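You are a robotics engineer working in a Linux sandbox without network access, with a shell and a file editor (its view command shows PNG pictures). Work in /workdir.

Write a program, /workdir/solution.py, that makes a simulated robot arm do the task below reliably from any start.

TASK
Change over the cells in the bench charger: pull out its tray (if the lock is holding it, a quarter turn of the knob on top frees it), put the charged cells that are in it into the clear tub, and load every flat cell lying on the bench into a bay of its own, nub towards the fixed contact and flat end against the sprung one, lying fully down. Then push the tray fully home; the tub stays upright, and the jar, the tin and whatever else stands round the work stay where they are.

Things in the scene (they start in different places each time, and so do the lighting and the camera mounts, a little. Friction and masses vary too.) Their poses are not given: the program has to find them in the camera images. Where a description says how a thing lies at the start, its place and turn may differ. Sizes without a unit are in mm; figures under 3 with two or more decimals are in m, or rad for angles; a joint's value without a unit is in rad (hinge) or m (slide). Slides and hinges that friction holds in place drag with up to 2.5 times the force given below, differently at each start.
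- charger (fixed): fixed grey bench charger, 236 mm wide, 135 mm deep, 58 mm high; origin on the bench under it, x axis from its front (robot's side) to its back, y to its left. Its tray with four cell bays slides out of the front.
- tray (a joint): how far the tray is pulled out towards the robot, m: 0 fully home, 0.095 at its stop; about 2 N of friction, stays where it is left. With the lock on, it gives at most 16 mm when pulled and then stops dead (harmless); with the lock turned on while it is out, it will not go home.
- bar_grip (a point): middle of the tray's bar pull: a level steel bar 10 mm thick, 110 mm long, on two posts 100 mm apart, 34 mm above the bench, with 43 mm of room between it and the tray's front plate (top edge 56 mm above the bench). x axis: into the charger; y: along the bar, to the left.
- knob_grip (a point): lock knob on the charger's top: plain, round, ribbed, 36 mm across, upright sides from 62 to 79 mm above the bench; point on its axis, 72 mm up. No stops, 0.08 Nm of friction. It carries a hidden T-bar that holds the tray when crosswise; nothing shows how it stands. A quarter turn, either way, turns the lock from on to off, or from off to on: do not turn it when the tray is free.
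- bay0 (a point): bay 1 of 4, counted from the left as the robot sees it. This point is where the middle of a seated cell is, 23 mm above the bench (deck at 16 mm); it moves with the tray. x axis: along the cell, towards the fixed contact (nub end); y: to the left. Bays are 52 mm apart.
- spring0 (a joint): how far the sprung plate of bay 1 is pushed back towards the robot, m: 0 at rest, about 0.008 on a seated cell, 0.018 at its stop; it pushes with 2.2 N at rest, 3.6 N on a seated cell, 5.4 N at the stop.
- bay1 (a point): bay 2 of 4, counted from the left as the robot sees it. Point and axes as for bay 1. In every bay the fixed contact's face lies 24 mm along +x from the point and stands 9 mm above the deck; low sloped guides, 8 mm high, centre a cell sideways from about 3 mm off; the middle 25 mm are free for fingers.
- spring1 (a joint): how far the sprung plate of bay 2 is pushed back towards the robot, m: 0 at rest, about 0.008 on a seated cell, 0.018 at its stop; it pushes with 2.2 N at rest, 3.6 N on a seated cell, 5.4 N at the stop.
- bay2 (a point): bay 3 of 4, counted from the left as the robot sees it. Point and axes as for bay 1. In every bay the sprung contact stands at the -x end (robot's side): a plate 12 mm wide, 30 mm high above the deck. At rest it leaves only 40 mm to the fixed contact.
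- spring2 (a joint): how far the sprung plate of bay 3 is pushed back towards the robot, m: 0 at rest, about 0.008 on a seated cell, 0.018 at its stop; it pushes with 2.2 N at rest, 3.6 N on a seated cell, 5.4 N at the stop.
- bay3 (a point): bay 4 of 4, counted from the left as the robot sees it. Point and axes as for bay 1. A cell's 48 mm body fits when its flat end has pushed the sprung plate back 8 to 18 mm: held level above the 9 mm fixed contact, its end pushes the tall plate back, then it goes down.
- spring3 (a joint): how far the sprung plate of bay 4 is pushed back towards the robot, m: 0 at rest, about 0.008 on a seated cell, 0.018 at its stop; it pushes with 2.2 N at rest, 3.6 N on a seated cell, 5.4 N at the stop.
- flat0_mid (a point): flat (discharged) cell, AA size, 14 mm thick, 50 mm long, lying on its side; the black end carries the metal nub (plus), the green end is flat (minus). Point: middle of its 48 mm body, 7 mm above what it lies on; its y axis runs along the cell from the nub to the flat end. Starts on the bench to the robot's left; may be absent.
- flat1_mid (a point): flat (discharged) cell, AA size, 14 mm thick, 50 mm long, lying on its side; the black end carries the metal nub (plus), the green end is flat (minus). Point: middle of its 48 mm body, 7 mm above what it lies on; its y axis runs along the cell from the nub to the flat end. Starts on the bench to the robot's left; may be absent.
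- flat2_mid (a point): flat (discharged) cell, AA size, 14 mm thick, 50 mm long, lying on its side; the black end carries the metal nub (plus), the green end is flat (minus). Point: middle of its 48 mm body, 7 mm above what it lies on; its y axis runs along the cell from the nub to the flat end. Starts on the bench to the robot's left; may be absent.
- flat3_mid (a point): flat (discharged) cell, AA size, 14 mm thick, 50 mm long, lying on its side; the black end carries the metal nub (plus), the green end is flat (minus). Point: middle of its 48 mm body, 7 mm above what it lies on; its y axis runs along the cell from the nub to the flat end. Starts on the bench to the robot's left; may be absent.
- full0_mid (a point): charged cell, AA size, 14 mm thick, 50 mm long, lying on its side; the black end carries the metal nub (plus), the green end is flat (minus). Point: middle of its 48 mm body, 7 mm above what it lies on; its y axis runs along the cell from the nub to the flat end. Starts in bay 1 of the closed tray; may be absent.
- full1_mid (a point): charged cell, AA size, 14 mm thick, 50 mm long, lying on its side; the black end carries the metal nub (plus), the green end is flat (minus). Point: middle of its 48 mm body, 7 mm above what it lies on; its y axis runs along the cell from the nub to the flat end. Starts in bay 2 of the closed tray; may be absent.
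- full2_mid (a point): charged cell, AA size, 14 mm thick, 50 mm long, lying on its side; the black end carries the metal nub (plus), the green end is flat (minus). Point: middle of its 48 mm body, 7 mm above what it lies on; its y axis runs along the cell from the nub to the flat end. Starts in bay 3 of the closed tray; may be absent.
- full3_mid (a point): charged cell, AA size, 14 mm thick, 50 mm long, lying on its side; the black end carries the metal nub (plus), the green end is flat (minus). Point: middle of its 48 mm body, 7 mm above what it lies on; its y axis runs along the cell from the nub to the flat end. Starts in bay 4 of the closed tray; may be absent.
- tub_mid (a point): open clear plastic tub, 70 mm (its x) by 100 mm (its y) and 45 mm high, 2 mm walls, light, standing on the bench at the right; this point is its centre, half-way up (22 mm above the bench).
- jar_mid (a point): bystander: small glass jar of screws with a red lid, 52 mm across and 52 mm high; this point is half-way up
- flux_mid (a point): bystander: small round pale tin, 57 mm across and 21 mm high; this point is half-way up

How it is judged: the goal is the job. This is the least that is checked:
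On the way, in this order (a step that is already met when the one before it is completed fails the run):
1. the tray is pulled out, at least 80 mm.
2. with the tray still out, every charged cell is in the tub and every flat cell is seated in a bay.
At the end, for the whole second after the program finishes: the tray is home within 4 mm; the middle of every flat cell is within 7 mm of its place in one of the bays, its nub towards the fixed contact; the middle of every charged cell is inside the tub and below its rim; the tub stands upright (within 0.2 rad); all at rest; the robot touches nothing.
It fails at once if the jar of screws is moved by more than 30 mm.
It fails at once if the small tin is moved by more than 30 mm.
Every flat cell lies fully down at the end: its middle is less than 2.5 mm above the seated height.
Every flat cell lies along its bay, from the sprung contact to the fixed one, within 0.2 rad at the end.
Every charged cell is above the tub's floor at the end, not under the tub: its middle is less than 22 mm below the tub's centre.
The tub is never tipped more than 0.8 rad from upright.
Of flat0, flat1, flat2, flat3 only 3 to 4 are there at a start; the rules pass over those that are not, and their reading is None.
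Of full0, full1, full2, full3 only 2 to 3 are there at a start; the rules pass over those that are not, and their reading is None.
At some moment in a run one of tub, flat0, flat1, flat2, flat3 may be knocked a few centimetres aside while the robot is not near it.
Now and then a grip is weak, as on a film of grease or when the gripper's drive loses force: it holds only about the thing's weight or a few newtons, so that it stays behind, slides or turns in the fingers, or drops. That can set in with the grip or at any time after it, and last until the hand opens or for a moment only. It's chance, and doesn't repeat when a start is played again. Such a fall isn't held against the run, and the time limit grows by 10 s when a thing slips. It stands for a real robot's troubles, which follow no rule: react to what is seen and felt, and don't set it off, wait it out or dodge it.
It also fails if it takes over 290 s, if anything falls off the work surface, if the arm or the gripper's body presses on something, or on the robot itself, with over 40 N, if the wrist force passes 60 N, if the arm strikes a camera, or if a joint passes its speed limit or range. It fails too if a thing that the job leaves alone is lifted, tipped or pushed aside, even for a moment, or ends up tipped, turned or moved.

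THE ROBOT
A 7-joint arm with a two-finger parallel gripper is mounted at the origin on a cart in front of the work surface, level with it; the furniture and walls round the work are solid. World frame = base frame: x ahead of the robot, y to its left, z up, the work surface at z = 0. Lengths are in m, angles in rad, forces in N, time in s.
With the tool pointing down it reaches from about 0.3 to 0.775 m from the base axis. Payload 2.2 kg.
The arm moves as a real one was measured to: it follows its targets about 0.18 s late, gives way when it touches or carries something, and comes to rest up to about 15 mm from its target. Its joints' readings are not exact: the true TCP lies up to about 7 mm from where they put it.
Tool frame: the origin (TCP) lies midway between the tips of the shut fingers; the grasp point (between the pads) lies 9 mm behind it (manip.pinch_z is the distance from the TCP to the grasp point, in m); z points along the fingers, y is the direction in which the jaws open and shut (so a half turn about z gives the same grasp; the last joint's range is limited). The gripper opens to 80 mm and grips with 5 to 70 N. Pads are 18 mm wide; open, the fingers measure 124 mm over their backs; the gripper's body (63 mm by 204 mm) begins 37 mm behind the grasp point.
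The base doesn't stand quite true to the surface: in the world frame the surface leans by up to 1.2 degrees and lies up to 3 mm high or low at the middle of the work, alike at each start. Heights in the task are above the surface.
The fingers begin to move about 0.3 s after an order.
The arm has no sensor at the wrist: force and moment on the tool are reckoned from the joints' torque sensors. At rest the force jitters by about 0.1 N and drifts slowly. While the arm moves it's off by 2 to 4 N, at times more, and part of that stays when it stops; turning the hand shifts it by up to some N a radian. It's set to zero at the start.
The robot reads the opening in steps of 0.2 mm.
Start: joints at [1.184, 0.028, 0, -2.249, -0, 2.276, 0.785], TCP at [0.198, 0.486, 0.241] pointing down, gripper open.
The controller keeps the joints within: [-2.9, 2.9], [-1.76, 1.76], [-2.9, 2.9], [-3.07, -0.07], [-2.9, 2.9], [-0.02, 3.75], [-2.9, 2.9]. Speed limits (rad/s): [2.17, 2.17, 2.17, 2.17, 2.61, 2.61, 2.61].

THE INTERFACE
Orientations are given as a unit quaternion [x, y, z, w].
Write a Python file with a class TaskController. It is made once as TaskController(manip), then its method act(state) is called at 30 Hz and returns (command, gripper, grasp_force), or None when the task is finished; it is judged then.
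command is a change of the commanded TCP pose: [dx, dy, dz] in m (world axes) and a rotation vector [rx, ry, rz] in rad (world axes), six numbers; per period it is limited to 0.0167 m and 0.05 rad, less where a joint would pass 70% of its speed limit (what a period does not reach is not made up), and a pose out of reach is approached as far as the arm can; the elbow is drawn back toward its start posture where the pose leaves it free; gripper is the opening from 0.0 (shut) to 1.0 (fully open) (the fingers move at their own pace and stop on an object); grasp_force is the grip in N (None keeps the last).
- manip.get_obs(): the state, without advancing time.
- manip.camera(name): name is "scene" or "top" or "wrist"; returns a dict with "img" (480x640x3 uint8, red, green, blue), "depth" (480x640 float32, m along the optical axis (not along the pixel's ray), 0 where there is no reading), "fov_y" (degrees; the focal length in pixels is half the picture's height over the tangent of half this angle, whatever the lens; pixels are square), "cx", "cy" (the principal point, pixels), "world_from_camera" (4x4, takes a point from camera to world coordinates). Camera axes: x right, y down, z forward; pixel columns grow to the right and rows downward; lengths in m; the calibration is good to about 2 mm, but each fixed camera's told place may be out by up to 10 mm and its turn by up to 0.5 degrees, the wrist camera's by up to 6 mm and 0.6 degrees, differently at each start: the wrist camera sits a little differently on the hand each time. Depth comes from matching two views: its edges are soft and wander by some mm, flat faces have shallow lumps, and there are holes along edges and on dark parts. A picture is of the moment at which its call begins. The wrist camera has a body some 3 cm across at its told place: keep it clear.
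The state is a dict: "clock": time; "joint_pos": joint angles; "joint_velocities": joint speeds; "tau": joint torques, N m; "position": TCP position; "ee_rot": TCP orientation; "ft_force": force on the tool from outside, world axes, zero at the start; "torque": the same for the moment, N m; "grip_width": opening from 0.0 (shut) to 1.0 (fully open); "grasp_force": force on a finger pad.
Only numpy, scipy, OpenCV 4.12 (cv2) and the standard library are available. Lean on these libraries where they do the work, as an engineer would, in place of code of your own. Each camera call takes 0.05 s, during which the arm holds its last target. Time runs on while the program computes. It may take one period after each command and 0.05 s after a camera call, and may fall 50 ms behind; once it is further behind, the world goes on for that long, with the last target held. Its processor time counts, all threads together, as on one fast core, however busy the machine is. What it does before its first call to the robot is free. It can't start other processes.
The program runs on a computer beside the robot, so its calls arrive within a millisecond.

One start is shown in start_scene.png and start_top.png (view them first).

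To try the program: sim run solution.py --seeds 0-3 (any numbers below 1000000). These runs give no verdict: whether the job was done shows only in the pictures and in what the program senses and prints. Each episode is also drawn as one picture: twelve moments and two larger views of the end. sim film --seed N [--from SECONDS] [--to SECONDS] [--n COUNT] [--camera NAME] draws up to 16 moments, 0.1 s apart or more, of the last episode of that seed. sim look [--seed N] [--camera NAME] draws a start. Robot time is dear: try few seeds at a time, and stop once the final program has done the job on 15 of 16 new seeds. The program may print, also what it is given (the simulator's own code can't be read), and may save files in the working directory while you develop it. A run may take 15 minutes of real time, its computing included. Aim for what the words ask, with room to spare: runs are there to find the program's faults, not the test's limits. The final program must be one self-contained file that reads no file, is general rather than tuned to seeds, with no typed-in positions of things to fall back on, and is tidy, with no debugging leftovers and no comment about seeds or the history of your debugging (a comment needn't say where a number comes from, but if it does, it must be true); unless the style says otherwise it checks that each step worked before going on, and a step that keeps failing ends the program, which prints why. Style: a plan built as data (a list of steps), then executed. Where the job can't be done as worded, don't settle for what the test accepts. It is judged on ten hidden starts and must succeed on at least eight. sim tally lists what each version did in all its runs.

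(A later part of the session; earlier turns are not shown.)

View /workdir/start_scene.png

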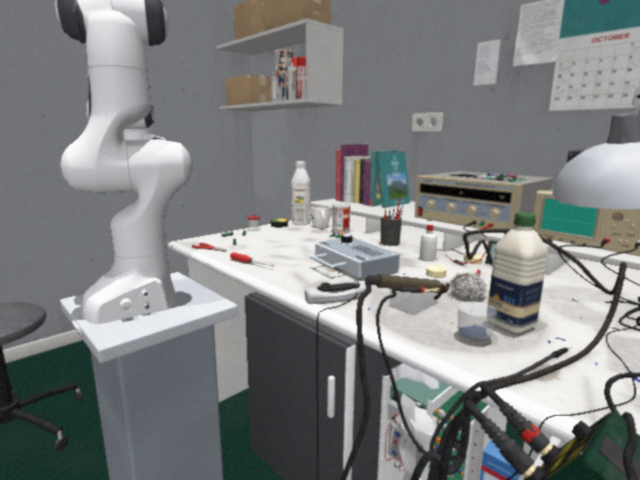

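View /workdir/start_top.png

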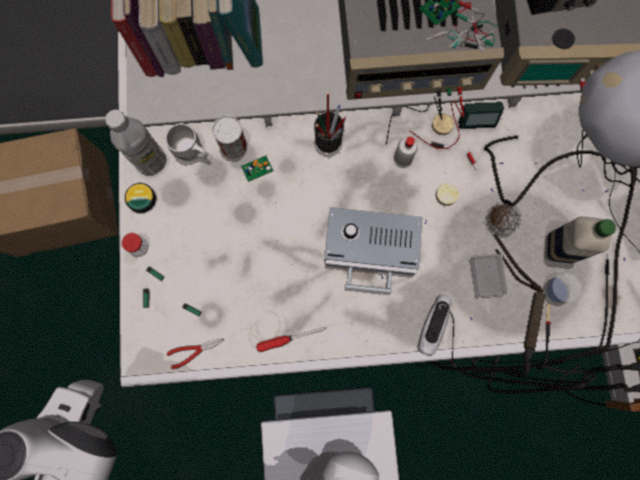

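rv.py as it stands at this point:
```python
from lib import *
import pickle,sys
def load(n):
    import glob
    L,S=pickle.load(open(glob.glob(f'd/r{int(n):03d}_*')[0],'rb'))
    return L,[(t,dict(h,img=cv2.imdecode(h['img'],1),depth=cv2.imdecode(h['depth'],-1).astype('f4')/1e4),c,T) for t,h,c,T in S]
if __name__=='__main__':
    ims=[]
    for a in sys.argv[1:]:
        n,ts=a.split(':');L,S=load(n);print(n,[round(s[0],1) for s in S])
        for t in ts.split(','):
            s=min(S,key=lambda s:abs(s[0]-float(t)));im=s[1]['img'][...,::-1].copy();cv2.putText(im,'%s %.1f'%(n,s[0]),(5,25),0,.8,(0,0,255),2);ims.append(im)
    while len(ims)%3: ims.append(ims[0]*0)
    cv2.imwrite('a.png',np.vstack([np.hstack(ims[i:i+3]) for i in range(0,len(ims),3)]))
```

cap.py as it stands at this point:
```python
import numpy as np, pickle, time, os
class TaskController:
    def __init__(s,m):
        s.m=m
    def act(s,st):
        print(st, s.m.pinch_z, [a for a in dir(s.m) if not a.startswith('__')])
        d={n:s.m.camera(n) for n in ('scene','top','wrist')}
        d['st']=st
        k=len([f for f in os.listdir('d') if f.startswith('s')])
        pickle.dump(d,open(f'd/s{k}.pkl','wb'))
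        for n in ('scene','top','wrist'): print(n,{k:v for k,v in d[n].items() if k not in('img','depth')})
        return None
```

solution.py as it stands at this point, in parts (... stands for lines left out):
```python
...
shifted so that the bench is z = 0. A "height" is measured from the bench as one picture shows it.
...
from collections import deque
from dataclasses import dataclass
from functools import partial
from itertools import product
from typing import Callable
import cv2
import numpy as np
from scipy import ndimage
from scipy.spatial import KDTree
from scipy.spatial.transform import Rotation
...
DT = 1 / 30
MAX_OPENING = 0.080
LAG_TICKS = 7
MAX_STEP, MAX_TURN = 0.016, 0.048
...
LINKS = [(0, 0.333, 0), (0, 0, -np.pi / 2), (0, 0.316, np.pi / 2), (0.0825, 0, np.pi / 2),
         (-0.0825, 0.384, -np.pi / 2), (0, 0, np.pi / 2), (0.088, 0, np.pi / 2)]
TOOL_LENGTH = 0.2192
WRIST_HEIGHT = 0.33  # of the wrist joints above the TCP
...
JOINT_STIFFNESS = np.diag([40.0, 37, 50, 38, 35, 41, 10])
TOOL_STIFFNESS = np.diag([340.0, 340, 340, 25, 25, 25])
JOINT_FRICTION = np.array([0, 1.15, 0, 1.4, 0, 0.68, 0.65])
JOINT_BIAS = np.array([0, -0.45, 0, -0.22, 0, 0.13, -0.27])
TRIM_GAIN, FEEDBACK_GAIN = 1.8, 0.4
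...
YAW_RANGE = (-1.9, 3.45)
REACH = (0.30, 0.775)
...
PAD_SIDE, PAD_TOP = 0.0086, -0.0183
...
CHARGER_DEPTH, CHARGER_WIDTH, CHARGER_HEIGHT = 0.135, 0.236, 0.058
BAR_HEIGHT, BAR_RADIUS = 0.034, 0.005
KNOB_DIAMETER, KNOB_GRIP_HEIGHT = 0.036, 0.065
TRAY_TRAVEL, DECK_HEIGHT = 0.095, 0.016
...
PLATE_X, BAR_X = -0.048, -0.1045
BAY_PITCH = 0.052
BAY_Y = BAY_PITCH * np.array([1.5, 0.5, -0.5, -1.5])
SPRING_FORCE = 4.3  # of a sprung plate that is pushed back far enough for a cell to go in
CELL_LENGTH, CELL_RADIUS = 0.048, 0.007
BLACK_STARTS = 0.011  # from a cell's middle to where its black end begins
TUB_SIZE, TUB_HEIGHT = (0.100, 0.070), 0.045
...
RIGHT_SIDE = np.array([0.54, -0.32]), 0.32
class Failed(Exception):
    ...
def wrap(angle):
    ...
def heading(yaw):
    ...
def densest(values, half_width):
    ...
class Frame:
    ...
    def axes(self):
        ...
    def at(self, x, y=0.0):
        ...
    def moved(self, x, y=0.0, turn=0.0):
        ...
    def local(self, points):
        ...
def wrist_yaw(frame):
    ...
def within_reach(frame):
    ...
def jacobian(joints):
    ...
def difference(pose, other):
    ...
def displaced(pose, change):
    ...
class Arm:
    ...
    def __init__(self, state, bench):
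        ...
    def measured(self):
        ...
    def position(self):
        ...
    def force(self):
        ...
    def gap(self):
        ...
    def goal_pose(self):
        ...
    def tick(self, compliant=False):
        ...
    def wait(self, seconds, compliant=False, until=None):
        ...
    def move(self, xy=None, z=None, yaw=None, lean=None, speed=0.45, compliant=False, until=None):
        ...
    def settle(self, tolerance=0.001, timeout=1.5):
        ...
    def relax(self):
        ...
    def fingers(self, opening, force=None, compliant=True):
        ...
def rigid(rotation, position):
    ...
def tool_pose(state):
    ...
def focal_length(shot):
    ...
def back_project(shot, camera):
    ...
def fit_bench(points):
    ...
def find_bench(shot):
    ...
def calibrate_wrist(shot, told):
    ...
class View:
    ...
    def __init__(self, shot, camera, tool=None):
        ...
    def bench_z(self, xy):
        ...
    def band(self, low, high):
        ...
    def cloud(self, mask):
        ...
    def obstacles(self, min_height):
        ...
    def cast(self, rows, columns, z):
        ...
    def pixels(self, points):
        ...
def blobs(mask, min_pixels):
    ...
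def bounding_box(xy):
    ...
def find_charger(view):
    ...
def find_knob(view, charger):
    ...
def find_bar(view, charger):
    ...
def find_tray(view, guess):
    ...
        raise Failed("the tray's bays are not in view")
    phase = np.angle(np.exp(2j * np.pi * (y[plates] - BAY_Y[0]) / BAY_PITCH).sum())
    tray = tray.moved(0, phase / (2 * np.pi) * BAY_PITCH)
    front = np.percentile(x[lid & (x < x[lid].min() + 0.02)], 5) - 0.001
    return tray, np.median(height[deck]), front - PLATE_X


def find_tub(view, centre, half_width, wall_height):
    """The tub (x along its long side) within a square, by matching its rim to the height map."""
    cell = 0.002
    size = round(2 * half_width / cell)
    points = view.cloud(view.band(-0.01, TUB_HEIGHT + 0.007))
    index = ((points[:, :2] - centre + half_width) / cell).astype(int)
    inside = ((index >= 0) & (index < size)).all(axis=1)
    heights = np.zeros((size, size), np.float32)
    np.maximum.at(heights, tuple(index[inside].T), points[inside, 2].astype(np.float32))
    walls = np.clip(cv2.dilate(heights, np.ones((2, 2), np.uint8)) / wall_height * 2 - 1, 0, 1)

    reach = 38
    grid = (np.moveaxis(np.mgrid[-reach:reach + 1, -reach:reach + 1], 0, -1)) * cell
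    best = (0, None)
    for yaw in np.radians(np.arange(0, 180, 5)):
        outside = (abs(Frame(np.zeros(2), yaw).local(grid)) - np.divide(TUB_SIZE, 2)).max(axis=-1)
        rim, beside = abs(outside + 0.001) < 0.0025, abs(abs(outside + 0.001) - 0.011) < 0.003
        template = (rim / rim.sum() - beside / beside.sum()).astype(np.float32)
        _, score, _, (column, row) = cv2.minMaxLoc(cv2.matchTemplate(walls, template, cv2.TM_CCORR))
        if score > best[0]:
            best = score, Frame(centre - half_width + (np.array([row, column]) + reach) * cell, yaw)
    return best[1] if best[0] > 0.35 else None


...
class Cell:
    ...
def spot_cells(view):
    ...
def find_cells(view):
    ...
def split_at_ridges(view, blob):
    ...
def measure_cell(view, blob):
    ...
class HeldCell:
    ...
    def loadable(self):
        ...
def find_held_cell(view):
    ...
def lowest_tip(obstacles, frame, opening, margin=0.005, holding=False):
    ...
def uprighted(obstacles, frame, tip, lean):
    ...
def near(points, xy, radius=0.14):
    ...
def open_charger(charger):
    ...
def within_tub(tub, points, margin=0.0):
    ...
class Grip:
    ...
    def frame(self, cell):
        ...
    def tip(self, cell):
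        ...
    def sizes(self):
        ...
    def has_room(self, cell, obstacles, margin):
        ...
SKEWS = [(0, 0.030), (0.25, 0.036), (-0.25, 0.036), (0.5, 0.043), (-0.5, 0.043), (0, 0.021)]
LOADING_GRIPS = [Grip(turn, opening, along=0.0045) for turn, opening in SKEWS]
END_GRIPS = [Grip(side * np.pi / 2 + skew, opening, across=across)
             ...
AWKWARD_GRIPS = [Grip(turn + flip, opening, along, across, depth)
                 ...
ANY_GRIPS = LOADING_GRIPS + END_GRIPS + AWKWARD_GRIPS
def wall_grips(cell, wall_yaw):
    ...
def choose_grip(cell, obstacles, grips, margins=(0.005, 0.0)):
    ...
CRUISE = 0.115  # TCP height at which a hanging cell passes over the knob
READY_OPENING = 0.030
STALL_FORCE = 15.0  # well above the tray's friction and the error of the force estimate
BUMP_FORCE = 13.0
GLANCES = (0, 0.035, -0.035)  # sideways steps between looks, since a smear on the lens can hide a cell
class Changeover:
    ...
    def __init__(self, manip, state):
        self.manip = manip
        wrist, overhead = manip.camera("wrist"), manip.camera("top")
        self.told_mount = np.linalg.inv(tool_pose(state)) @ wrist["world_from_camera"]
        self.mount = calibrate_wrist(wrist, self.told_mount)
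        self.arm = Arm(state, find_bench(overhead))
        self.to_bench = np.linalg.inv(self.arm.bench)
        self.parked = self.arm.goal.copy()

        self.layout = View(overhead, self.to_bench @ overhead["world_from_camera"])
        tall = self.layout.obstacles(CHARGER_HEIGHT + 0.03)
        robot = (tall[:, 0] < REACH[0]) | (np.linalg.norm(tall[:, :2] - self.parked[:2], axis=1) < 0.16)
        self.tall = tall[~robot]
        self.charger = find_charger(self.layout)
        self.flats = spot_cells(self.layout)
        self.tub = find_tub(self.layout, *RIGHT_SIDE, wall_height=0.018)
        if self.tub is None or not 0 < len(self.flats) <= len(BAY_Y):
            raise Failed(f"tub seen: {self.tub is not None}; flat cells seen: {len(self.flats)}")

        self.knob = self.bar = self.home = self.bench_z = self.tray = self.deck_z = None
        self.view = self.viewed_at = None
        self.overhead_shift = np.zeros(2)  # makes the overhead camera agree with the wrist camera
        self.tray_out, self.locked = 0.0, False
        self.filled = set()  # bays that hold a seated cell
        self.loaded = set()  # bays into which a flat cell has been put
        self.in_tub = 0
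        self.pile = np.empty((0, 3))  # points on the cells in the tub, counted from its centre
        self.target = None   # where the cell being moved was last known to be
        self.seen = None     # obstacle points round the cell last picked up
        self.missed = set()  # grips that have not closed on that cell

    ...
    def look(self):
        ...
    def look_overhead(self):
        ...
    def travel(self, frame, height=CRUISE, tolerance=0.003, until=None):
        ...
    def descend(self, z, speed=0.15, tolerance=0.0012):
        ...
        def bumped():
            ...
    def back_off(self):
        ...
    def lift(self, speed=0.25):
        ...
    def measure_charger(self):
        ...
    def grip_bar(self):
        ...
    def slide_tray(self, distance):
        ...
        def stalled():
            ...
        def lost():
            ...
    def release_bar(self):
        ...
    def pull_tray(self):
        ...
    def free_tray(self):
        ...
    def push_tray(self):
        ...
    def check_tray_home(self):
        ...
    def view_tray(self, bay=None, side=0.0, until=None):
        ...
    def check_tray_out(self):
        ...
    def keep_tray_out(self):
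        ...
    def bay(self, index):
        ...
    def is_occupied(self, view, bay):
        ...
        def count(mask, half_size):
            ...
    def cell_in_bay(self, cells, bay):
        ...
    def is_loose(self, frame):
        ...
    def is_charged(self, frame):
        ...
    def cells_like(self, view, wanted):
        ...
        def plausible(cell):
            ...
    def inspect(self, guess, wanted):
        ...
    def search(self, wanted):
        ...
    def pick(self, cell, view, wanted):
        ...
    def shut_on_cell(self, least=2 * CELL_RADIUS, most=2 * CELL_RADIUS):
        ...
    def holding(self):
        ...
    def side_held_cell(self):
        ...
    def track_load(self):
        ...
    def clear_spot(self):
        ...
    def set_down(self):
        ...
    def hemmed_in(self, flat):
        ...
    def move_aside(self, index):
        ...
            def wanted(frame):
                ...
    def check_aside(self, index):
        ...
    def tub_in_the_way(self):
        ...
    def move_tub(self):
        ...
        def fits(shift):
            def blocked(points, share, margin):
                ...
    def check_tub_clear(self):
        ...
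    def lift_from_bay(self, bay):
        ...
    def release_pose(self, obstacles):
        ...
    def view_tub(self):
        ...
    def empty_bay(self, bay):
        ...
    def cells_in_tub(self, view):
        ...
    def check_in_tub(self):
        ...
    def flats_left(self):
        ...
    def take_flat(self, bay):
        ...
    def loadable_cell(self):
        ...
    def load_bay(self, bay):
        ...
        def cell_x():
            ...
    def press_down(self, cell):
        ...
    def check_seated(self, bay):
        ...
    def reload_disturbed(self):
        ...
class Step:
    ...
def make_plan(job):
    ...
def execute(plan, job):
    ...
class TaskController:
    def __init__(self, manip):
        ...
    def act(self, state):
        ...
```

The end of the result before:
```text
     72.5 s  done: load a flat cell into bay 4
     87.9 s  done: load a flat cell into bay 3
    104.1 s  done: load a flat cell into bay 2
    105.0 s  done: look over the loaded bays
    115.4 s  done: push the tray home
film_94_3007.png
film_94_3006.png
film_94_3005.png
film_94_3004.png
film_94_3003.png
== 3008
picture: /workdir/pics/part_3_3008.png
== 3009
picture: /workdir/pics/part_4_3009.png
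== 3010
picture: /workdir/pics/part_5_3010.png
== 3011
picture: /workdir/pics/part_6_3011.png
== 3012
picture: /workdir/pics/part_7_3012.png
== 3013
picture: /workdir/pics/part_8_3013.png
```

```bash
cd /workdir; python3 - <<'E'
import cv2,glob,numpy as np
ims=[]
for s in range(3008,3014):
    im=cv2.imread(glob.glob(f'pics/part_*_{s}.png')[0]);cv2.putText(im,str(s),(5,50),0,1,(0,0,255),2);ims.append(im)
print(ims[0].shape)
cv2.imwrite('a.png',np.vstack([np.hstack(ims[i:i+2]) for i in (0,2,4)]))
E
```

View /workdir/a.png

```text
(900, 1200, 3)
```

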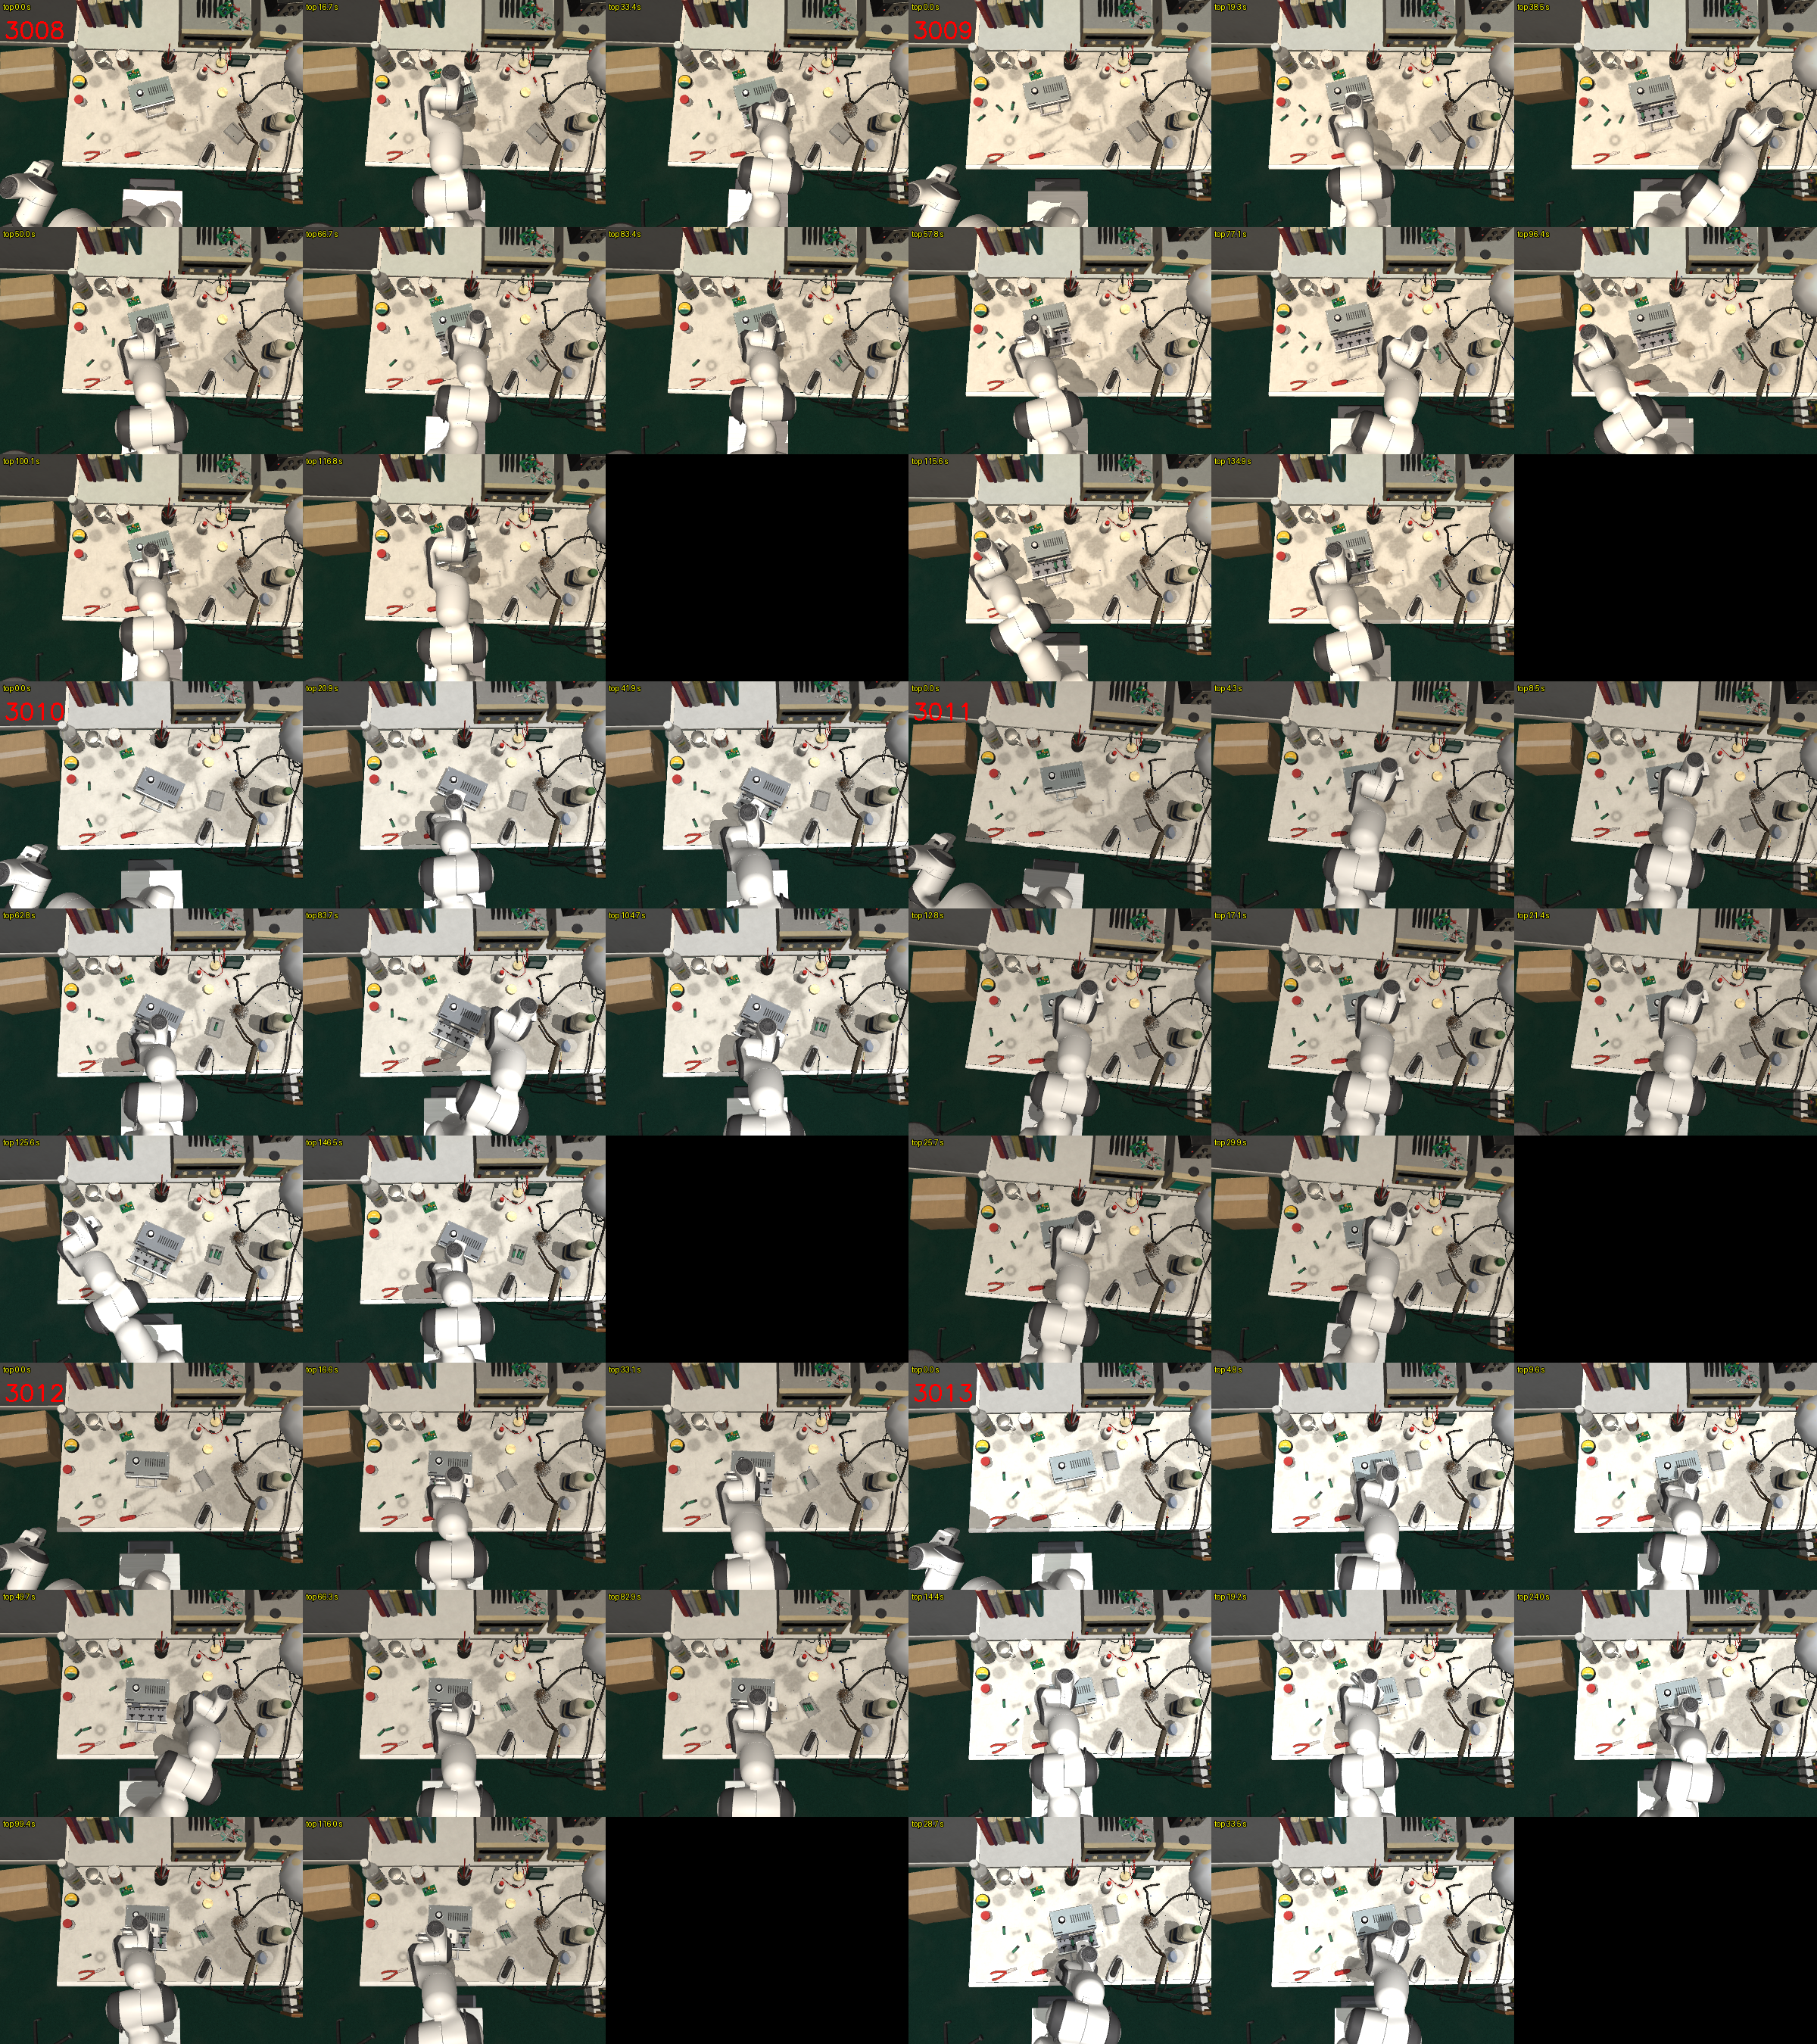

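```bash
cd /workdir; timeout 200 sim run dev.py --seeds 3011 > f6.txt 2>&1; grep -v choose_grip f6.txt | cut -c1-200; n=$(grep -o 'd/r[0-9]*' f6.txt | cut -c4-); timeout 30 python3 - <<E
from rv import *
np.set_printoptions(precision=1,suppress=True,linewidth=200)
L,S=load('$n');print([round(s[0],1) for s in S])
v=View(*S[1][1:]);ch=find_charger(v);print(ch,ch.local(find_bar(v,ch))*1e3)
for l in L[75:330:8]: print(round(l['clock'],1),l['pos']*1e3,l['goal'][:3]*1e3,np.array(l['ft_force']),round(l['grip_width']*80,1),np.array(l['joint_pos']))
cv2.imwrite('a.png',np.hstack([S[1][1]['img'],S[-1][1]['img']])[...,::-1])
E
```

View /workdir/a.png

```text
seed 3011: ran (29.45 s, 0.17 s of it while the program computed)
  peaks (forces smoothed over 0.04 s; joint_speed as a share of its limit): {'wrist_N': 39.24, 'joint_speed': 0.29}
  printed:
      2.8 s  done: measure the charger
          3.8 tub shift [ -0. -90.]
      6.3 s  move the tub clear of the tray, try 1: the hand met something on its way down
          8.5 tub shift [ -0. -90.]
     10.4 s  move the tub clear of the tray, try 2: the hand met something on its way down
          12.6 tub shift [ -0. -90.]
     14.6 s  move the tub clear of the tray, try 3: the hand met something on its way down
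          16.8 tub shift [ -0. -90.]
     18.7 s  move the tub clear of the tray, try 4: the hand met something on its way down
          20.9 tub shift [ -0. -90.]
     22.9 s  move the tub clear of the tray, try 5: the hand met something on its way down
          25.0 tub shift [ -0. -90.]
     27.0 s  move the tub clear of the tray, try 6: the hand met something on its way down
    giving up: 'move the tub clear of the tray' failed 6 times
    d/r024_44.pkl out 0.0
seed 3011 drawn, picture: /workdir/pics/film_101_3011.png
1 run
[0, 2.8, 3.8, 8.5, 12.6, 16.8, 20.9, 25.0]
Frame(xy=array([ 0.7, -0. ]), yaw=np.float64(0.26568773614871954)) [-118.   -0.]
2.6 [615.5 -18.9 199.4] [616.6 -15.8 200. ] [-1.  -6.9  1. ] 30.1 [ 0.3  0.4 -0.4 -1.9  0.1  2.3  0.4]
2.9 [617.6 -15.3 200.4] [616.1 -19.2 196.8] [-1.5 -4.9  1.3] 30.1 [ 0.3  0.4 -0.3 -1.9  0.1  2.3  0.4]
3.2 [615.2 -23.8 192.5] [611.2 -53.1 165. ] [-1.2 -4.3  1. ] 30.1 [ 0.3  0.4 -0.3 -1.9  0.1  2.3  0.4]
3.5 [609.2 -63.3 158.5] [606.3 -87.1 133.2] [ 0.5 -4.2 -0.1] 30.1 [ 0.2  0.4 -0.3 -2.   0.1  2.3  0.3]
3.7 [604.3 -92.2 129.5] [605.9 -90.5 130. ] [-0.4 -6.7 -0.8] 30.1 [ 0.1  0.4 -0.3 -2.   0.1  2.4  0.3]
4.0 [606.4 -89.7 130.9] [ 620.2 -100.3  126.2] [-1.3 -4.2  1.4] 30.1 [ 0.1  0.4 -0.2 -2.   0.1  2.4  0.3]
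4.3 [ 623.7 -102.2  129.6] [ 656.4 -125.2  116.8] [-0.5 -5.9  2.4] 30.1 [ 0.   0.5 -0.2 -1.9  0.1  2.4  0.3]
4.6 [ 653.8 -126.1  118.8] [ 663.1 -129.8  115. ] [-0.7 -6.3  3.9] 30.1 [-0.   0.6 -0.2 -1.7  0.1  2.3  0.3]
4.8 [ 664.2 -128.4  113.3] [ 663.1 -129.8  115. ] [-1.7 -4.2  1.5] 30.1 [-0.   0.6 -0.2 -1.7  0.1  2.3  0.3]
5.1 [ 665.6 -127.8  117.9] [ 663.1 -129.8  115. ] [ 0.4 -5.7  0.6] 30.1 [-0.1  0.6 -0.2 -1.7  0.1  2.3  0.3]
5.4 [ 662.5 -129.2  114.6] [ 663.1 -129.8  115. ] [ 1.6 -3.1  0.9] 30.1 [-0.1  0.6 -0.1 -1.7  0.1  2.3  0.3]
5.6 [ 662.8 -128.1  113.9] [ 663.1 -129.8  101.9] [-0.4 -4.3 -0.4] 30.1 [-0.1  0.6 -0.1 -1.7  0.1  2.3  0.3]
5.9 [ 662.4 -130.3   98.3] [ 663.1 -129.8   66. ] [-0.6 -8.6  1.6] 30.1 [-0.1  0.7 -0.1 -1.7  0.1  2.3  0.3]
6.2 [ 660.4 -128.    58.6] [ 663.1 -129.8   36. ] [-0.4 -4.   1.5] 30.1 [-0.1  0.7 -0.1 -1.7  0.1  2.4  0.3]
6.4 [ 664.6 -129.1   58.5] [ 663.5 -128.8   70.5] [-0.6 -5.1  2. ] 30.1 [-0.1  0.7 -0.1 -1.7  0.1  2.4  0.3]
6.7 [ 665.1 -128.4   77.2] [ 663.5 -128.8  110.2] [-0.3 -3.2  0.2] 30.1 [-0.1  0.7 -0.1 -1.7  0.1  2.4  0.3]
7.0 [ 667.1 -128.6  117.7] [ 663.5 -128.8  115. ] [-2.3 -5.7  2. ] 30.1 [-0.1  0.6 -0.1 -1.7  0.1  2.3  0.3]
7.2 [ 663.  -127.7  114.5] [ 663.5 -128.8  115. ] [-1.4 -5.7  0.9] 30.1 [-0.1  0.6 -0.1 -1.7  0.1  2.3  0.3]
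7.5 [ 662.7 -128.5  113.5] [ 655.1 -122.2  118.8] [ 0.1 -6.4 -0.1] 30.1 [-0.1  0.6 -0.1 -1.7  0.   2.3  0.3]
7.8 [ 654.3 -120.   119.3] [ 631.3 -103.6  129.4] [-1.4 -7.1 -0.6] 30.1 [-0.1  0.6 -0.1 -1.7  0.   2.3  0.3]
8.0 [ 635.3 -103.2  129.8] [ 629.9 -102.5  130. ] [ 1.3 -5.6  1.7] 30.1 [-0.1  0.5 -0.  -1.8  0.   2.4  0.3]
8.3 [ 628.4 -101.6  130.9] [ 629.9 -102.5  130. ] [-0.7 -5.  -0.3] 30.1 [-0.1  0.5 -0.  -1.9  0.   2.4  0.4]
8.6 [ 628.1 -101.9  127.9] [ 635.7 -106.7  127.5] [-1.6 -5.7  1.3] 30.1 [-0.1  0.5 -0.  -1.9  0.   2.4  0.4]
8.9 [ 637.8 -110.   128.2] [ 661.7 -125.4  116.4] [-2.6 -4.2  3.2] 30.1 [-0.1  0.5 -0.  -1.8  0.   2.4  0.3]
9.2 [ 657.6 -126.8  116.4] [ 665.1 -127.8  115. ] [-2.2 -5.7  0.1] 30.1 [-0.1  0.6 -0.  -1.7  0.   2.3  0.3]
9.4 [ 665.3 -128.5  112.5] [ 665.1 -127.8  115. ] [-2.3 -5.5  1.4] 30.1 [-0.2  0.6 -0.  -1.7  0.   2.3  0.3]
9.7 [ 666.6 -127.8  117.4] [ 665.1 -127.8  114.7] [-2.2 -4.3  1.8] 30.1 [-0.2  0.6 -0.  -1.7  0.   2.3  0.3]
9.9 [ 663.8 -128.1  112. ] [ 665.1 -127.8   94. ] [-0.4 -5.1  0.9] 30.1 [-0.2  0.6 -0.  -1.7  0.   2.3  0.3]
10.2 [ 663.5 -127.5   88.1] [ 665.1 -127.8   56.4] [-0.8 -5.1  2.8] 30.1 [-0.2  0.7 -0.  -1.7  0.   2.4  0.3]
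10.5 [ 664.2 -128.    60.3] [ 661.8 -127.4   62.8] [-0.8 -6.3  3.4] 30.1 [-0.2  0.7 -0.  -1.7  0.   2.4  0.3]
10.8 [ 664.1 -128.1   67.4] [ 661.8 -127.4  102.3] [-1.2 -6.8 -1. ] 30.1 [-0.2  0.7 -0.  -1.7  0.   2.4  0.3]
11.0 [ 665.6 -128.2  109.7] [ 661.8 -127.4  115. ] [-0.3 -5.6  2.3] 30.1 [-0.2  0.6 -0.  -1.7  0.   2.3  0.3]
```

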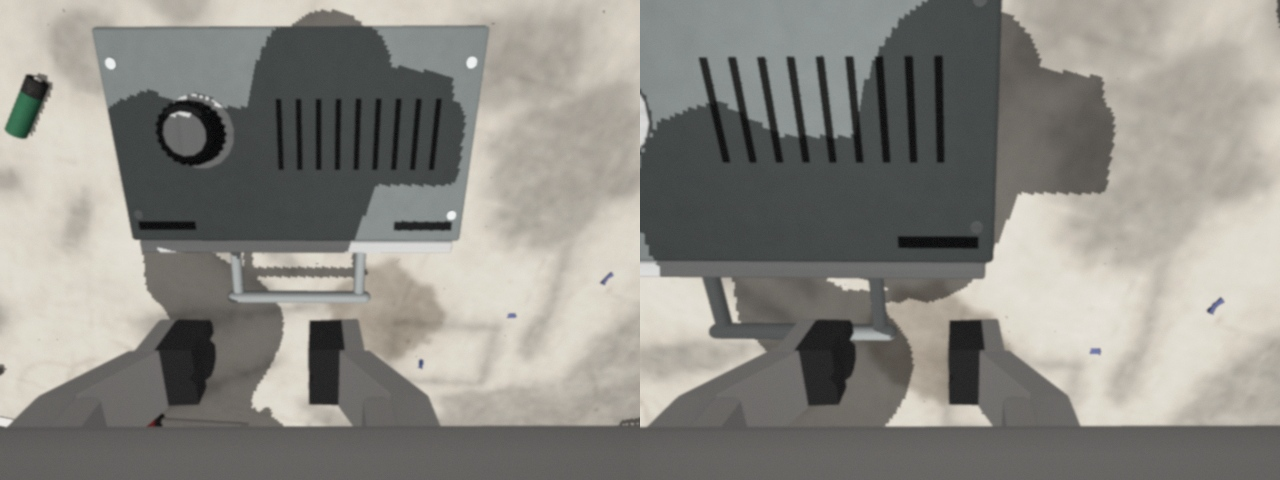

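```bash
cd /workdir; python3 - <<'E'
s=open('solution.py').read()
for a,b in [
('def find_tub(view, centre, half_width, wall_height):','def find_tub(view, centre, half_width, wall_height, charger=None):'),
('''    points = view.cloud(view.band(-0.01, TUB_HEIGHT + 0.007))
''','''    points = view.cloud(view.band(-0.01, TUB_HEIGHT + 0.007))
    if charger is not None:  # the soft edges round its corner can pass for a rim
        outside = abs(charger.local(points)) - [CHARGER_DEPTH / 2, CHARGER_WIDTH / 2]
        points = points[outside.max(axis=1) > 0.008]
'''),
('*RIGHT_SIDE, wall_height=0.018)','*RIGHT_SIDE, wall_height=0.018, charger=self.charger)')]:
    assert s.count(a)==1,a
    s=s.replace(a,b)
open('candidate.py','w').write(s)
E
cat > t15.py <<'E'
import candidate as c,pickle,numpy as np,rv
views=[]
for k in range(32):
    d=pickle.load(open(f'd/s{k}.pkl','rb'));b=c.find_bench(d['top']);views.append((k,c.View(d['top'],np.linalg.inv(b)@d['top']['world_from_camera'])))
views.append(('3011',c.View(*rv.load(24)[1][0][1:])));same=0
for k,v in views:
    a=c.find_tub(v,*c.RIGHT_SIDE,.018);b=c.find_tub(v,*c.RIGHT_SIDE,.018,c.find_charger(v))
    if b and np.allclose(a.xy,b.xy) and a.yaw==b.yaw: same+=1
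    else: print(k,a,b)
print('same',same)
E
timeout 50 python3 t15.py
(timeout 400 sim run candidate.py --seeds 3011,3014 > f7.txt 2>&1 &) 
```

```text
3011 Frame(xy=array([ 0.63 , -0.084]), yaw=np.float64(1.8325957145940461)) None
same 32
```

```bash
cd /workdir; cat > t16.py <<'E'
import pickle,numpy as np,rv,cv2
c=type('M',(),{})();g={'__name__':'rv'};exec(open('candidate.py').read().replace('return best[1] if best[0] > 0.35 else None','return best'),g);c.__dict__.update(g)
v=c.View(*rv.load(24)[1][0][1:]);ch=c.find_charger(v)
for w in (.018,.014,.011,.008): print(w,c.find_tub(v,*c.RIGHT_SIDE,w,ch))
h=cv2.applyColorMap(np.uint8(np.clip((v.height+.005)/.05,0,1)*255),cv2.COLORMAP_TURBO);h[~v.valid]=0
cv2.imwrite('a.png',cv2.resize(np.hstack([v.shot['img'][120:380,280:600,::-1],h[120:380,280:600]]),None,fx=2,fy=2))
sc=[]
for k in range(32):
    d=pickle.load(open(f'd/s{k}.pkl','rb'));b=c.find_bench(d['top']);v=c.View(d['top'],np.linalg.inv(b)@d['top']['world_from_camera']);sc.append(round(c.find_tub(v,*c.RIGHT_SIDE,.018,c.find_charger(v))[0],2))
print(sorted(sc))
E
timeout 40 python3 t16.py
```

View /workdir/a.png

```text
0.018 (0.32222673296928406, Frame(xy=array([ 0.438, -0.478]), yaw=np.float64(2.007128639793479)))
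0.014 (0.4114818572998047, Frame(xy=array([ 0.442, -0.488]), yaw=np.float64(2.0943951023931953)))
0.011 (0.45607641339302063, Frame(xy=array([ 0.442, -0.488]), yaw=np.float64(2.0943951023931953)))
0.008 (0.4178537130355835, Frame(xy=array([ 0.436, -0.476]), yaw=np.float64(2.007128639793479)))
[0.51, 0.52, 0.58, 0.66, 0.67, 0.68, 0.71, 0.74, 0.75, 0.75, 0.76, 0.77, 0.78, 0.8, 0.8, 0.83, 0.83, 0.83, 0.84, 0.84, 0.84, 0.85, 0.86, 0.86, 0.88, 0.88, 0.88, 0.89, 0.89, 0.91, 0.92, 0.94]
```

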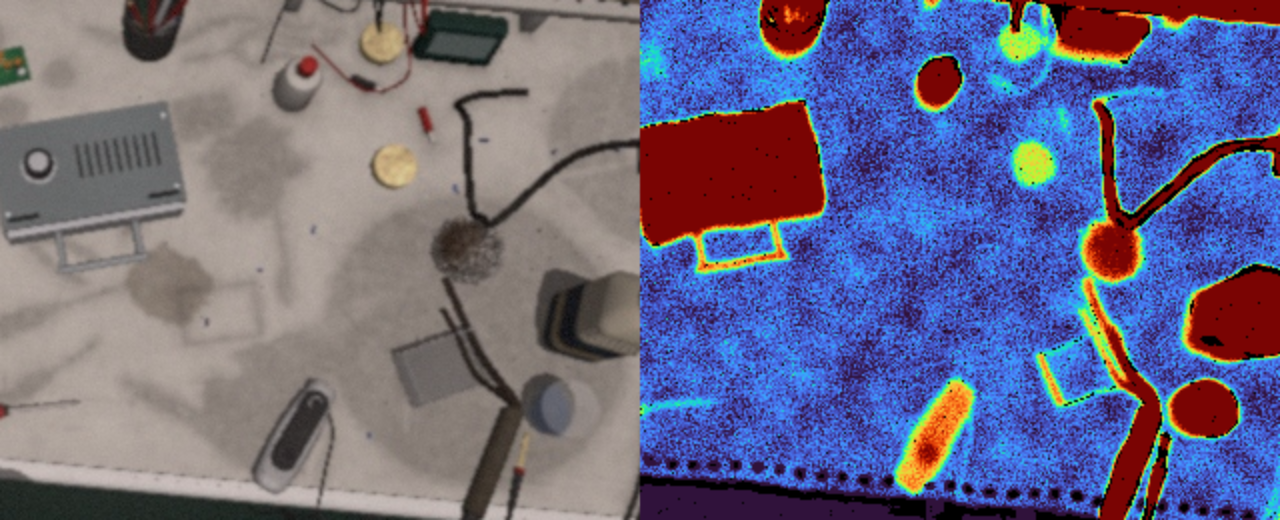

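```bash
cd /workdir; pkill -f 'sim run candidate.py'; cat f7.txt | cut -c1-160 | head; python3 - <<'E'
s=open('candidate.py').read()
a='''        self.tub = find_tub(self.layout, *RIGHT_SIDE, wall_height=0.018, charger=self.charger)
'''
b='''        seek_tub = partial(find_tub, self.layout, *RIGHT_SIDE, charger=self.charger)
        self.tub = seek_tub(wall_height=0.018) or seek_tub(wall_height=0.012)  # clear walls may read low
'''
assert s.count(a)==1
open('candidate.py','w').write(s.replace(a,b))
E
diff solution.py candidate.py; timeout 400 sim run candidate.py --seeds 3011,3014,3015 > f8.txt 2>&1; grep -v -e 'done: \(move the charged\|load\|measure\|look\|pull\)' -e printed f8.txt | cut -c1-200
```

```text
seed 3011: ran (1.4 s)
  peaks (forces smoothed over 0.04 s; joint_speed as a share of its limit): {'wrist_N': 0.04, 'joint_speed': 0.0}
  printed:
    giving up: tub seen: False; flat cells seen: 4
460c460
< def find_tub(view, centre, half_width, wall_height):
---
> def find_tub(view, centre, half_width, wall_height, charger=None):
464a465,467
>     if charger is not None:  # the soft edges round its corner can pass for a rim
>         outside = abs(charger.local(points)) - [CHARGER_DEPTH / 2, CHARGER_WIDTH / 2]
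>         points = points[outside.max(axis=1) > 0.008]
757c760,761
<         self.tub = find_tub(self.layout, *RIGHT_SIDE, wall_height=0.018)
---
>         seek_tub = partial(find_tub, self.layout, *RIGHT_SIDE, charger=self.charger)
>         self.tub = seek_tub(wall_height=0.018) or seek_tub(wall_height=0.012)  # clear walls may read low
```

```bash
cd /workdir; cat f8.txt | tail -5; timeout 10 sim tally | tail -3; timeout 25 sim film --seed 3011 --n 9 --camera top | tail -1 | tee last.txt; cp $(grep -o '/workdir.*png' last.txt) a.png
```

View /workdir/a.png

```text
version 18, solution.py as it stands: 14 runs, on seeds 3000-3013; peak wrist force 39 N, highest fall 52 mm, largest shift of a thing to be left alone 0 mm
version 19, candidate.py: 2 runs, on seeds 3011,3014; peak wrist force 2 N, highest fall 0 mm, largest shift of a thing to be left alone 0 mm
version 20, candidate.py: 3 runs, on seeds 3011,3014-3015; peak wrist force 23 N, highest fall 31 mm, largest shift of a thing to be left alone 0 mm
picture: /workdir/pics/part_9_3011.png
```

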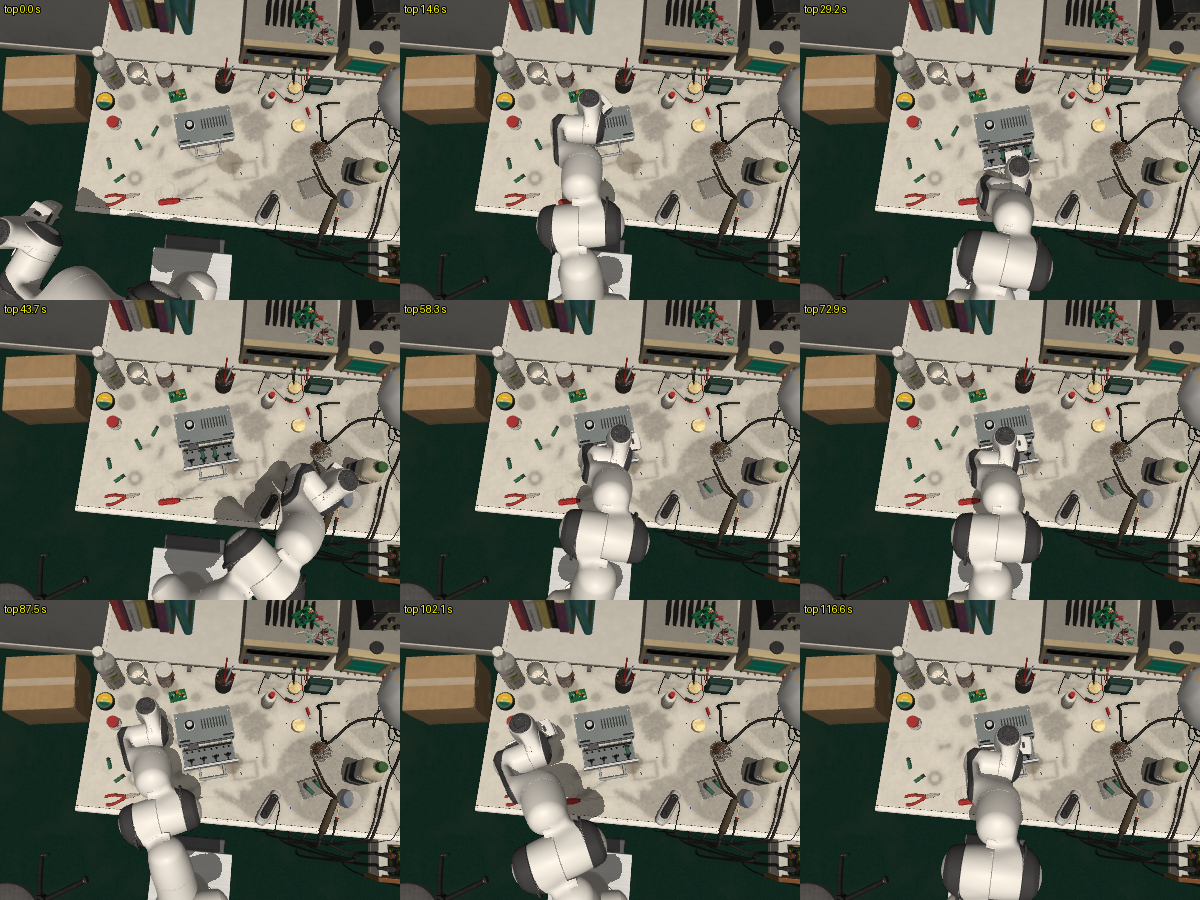

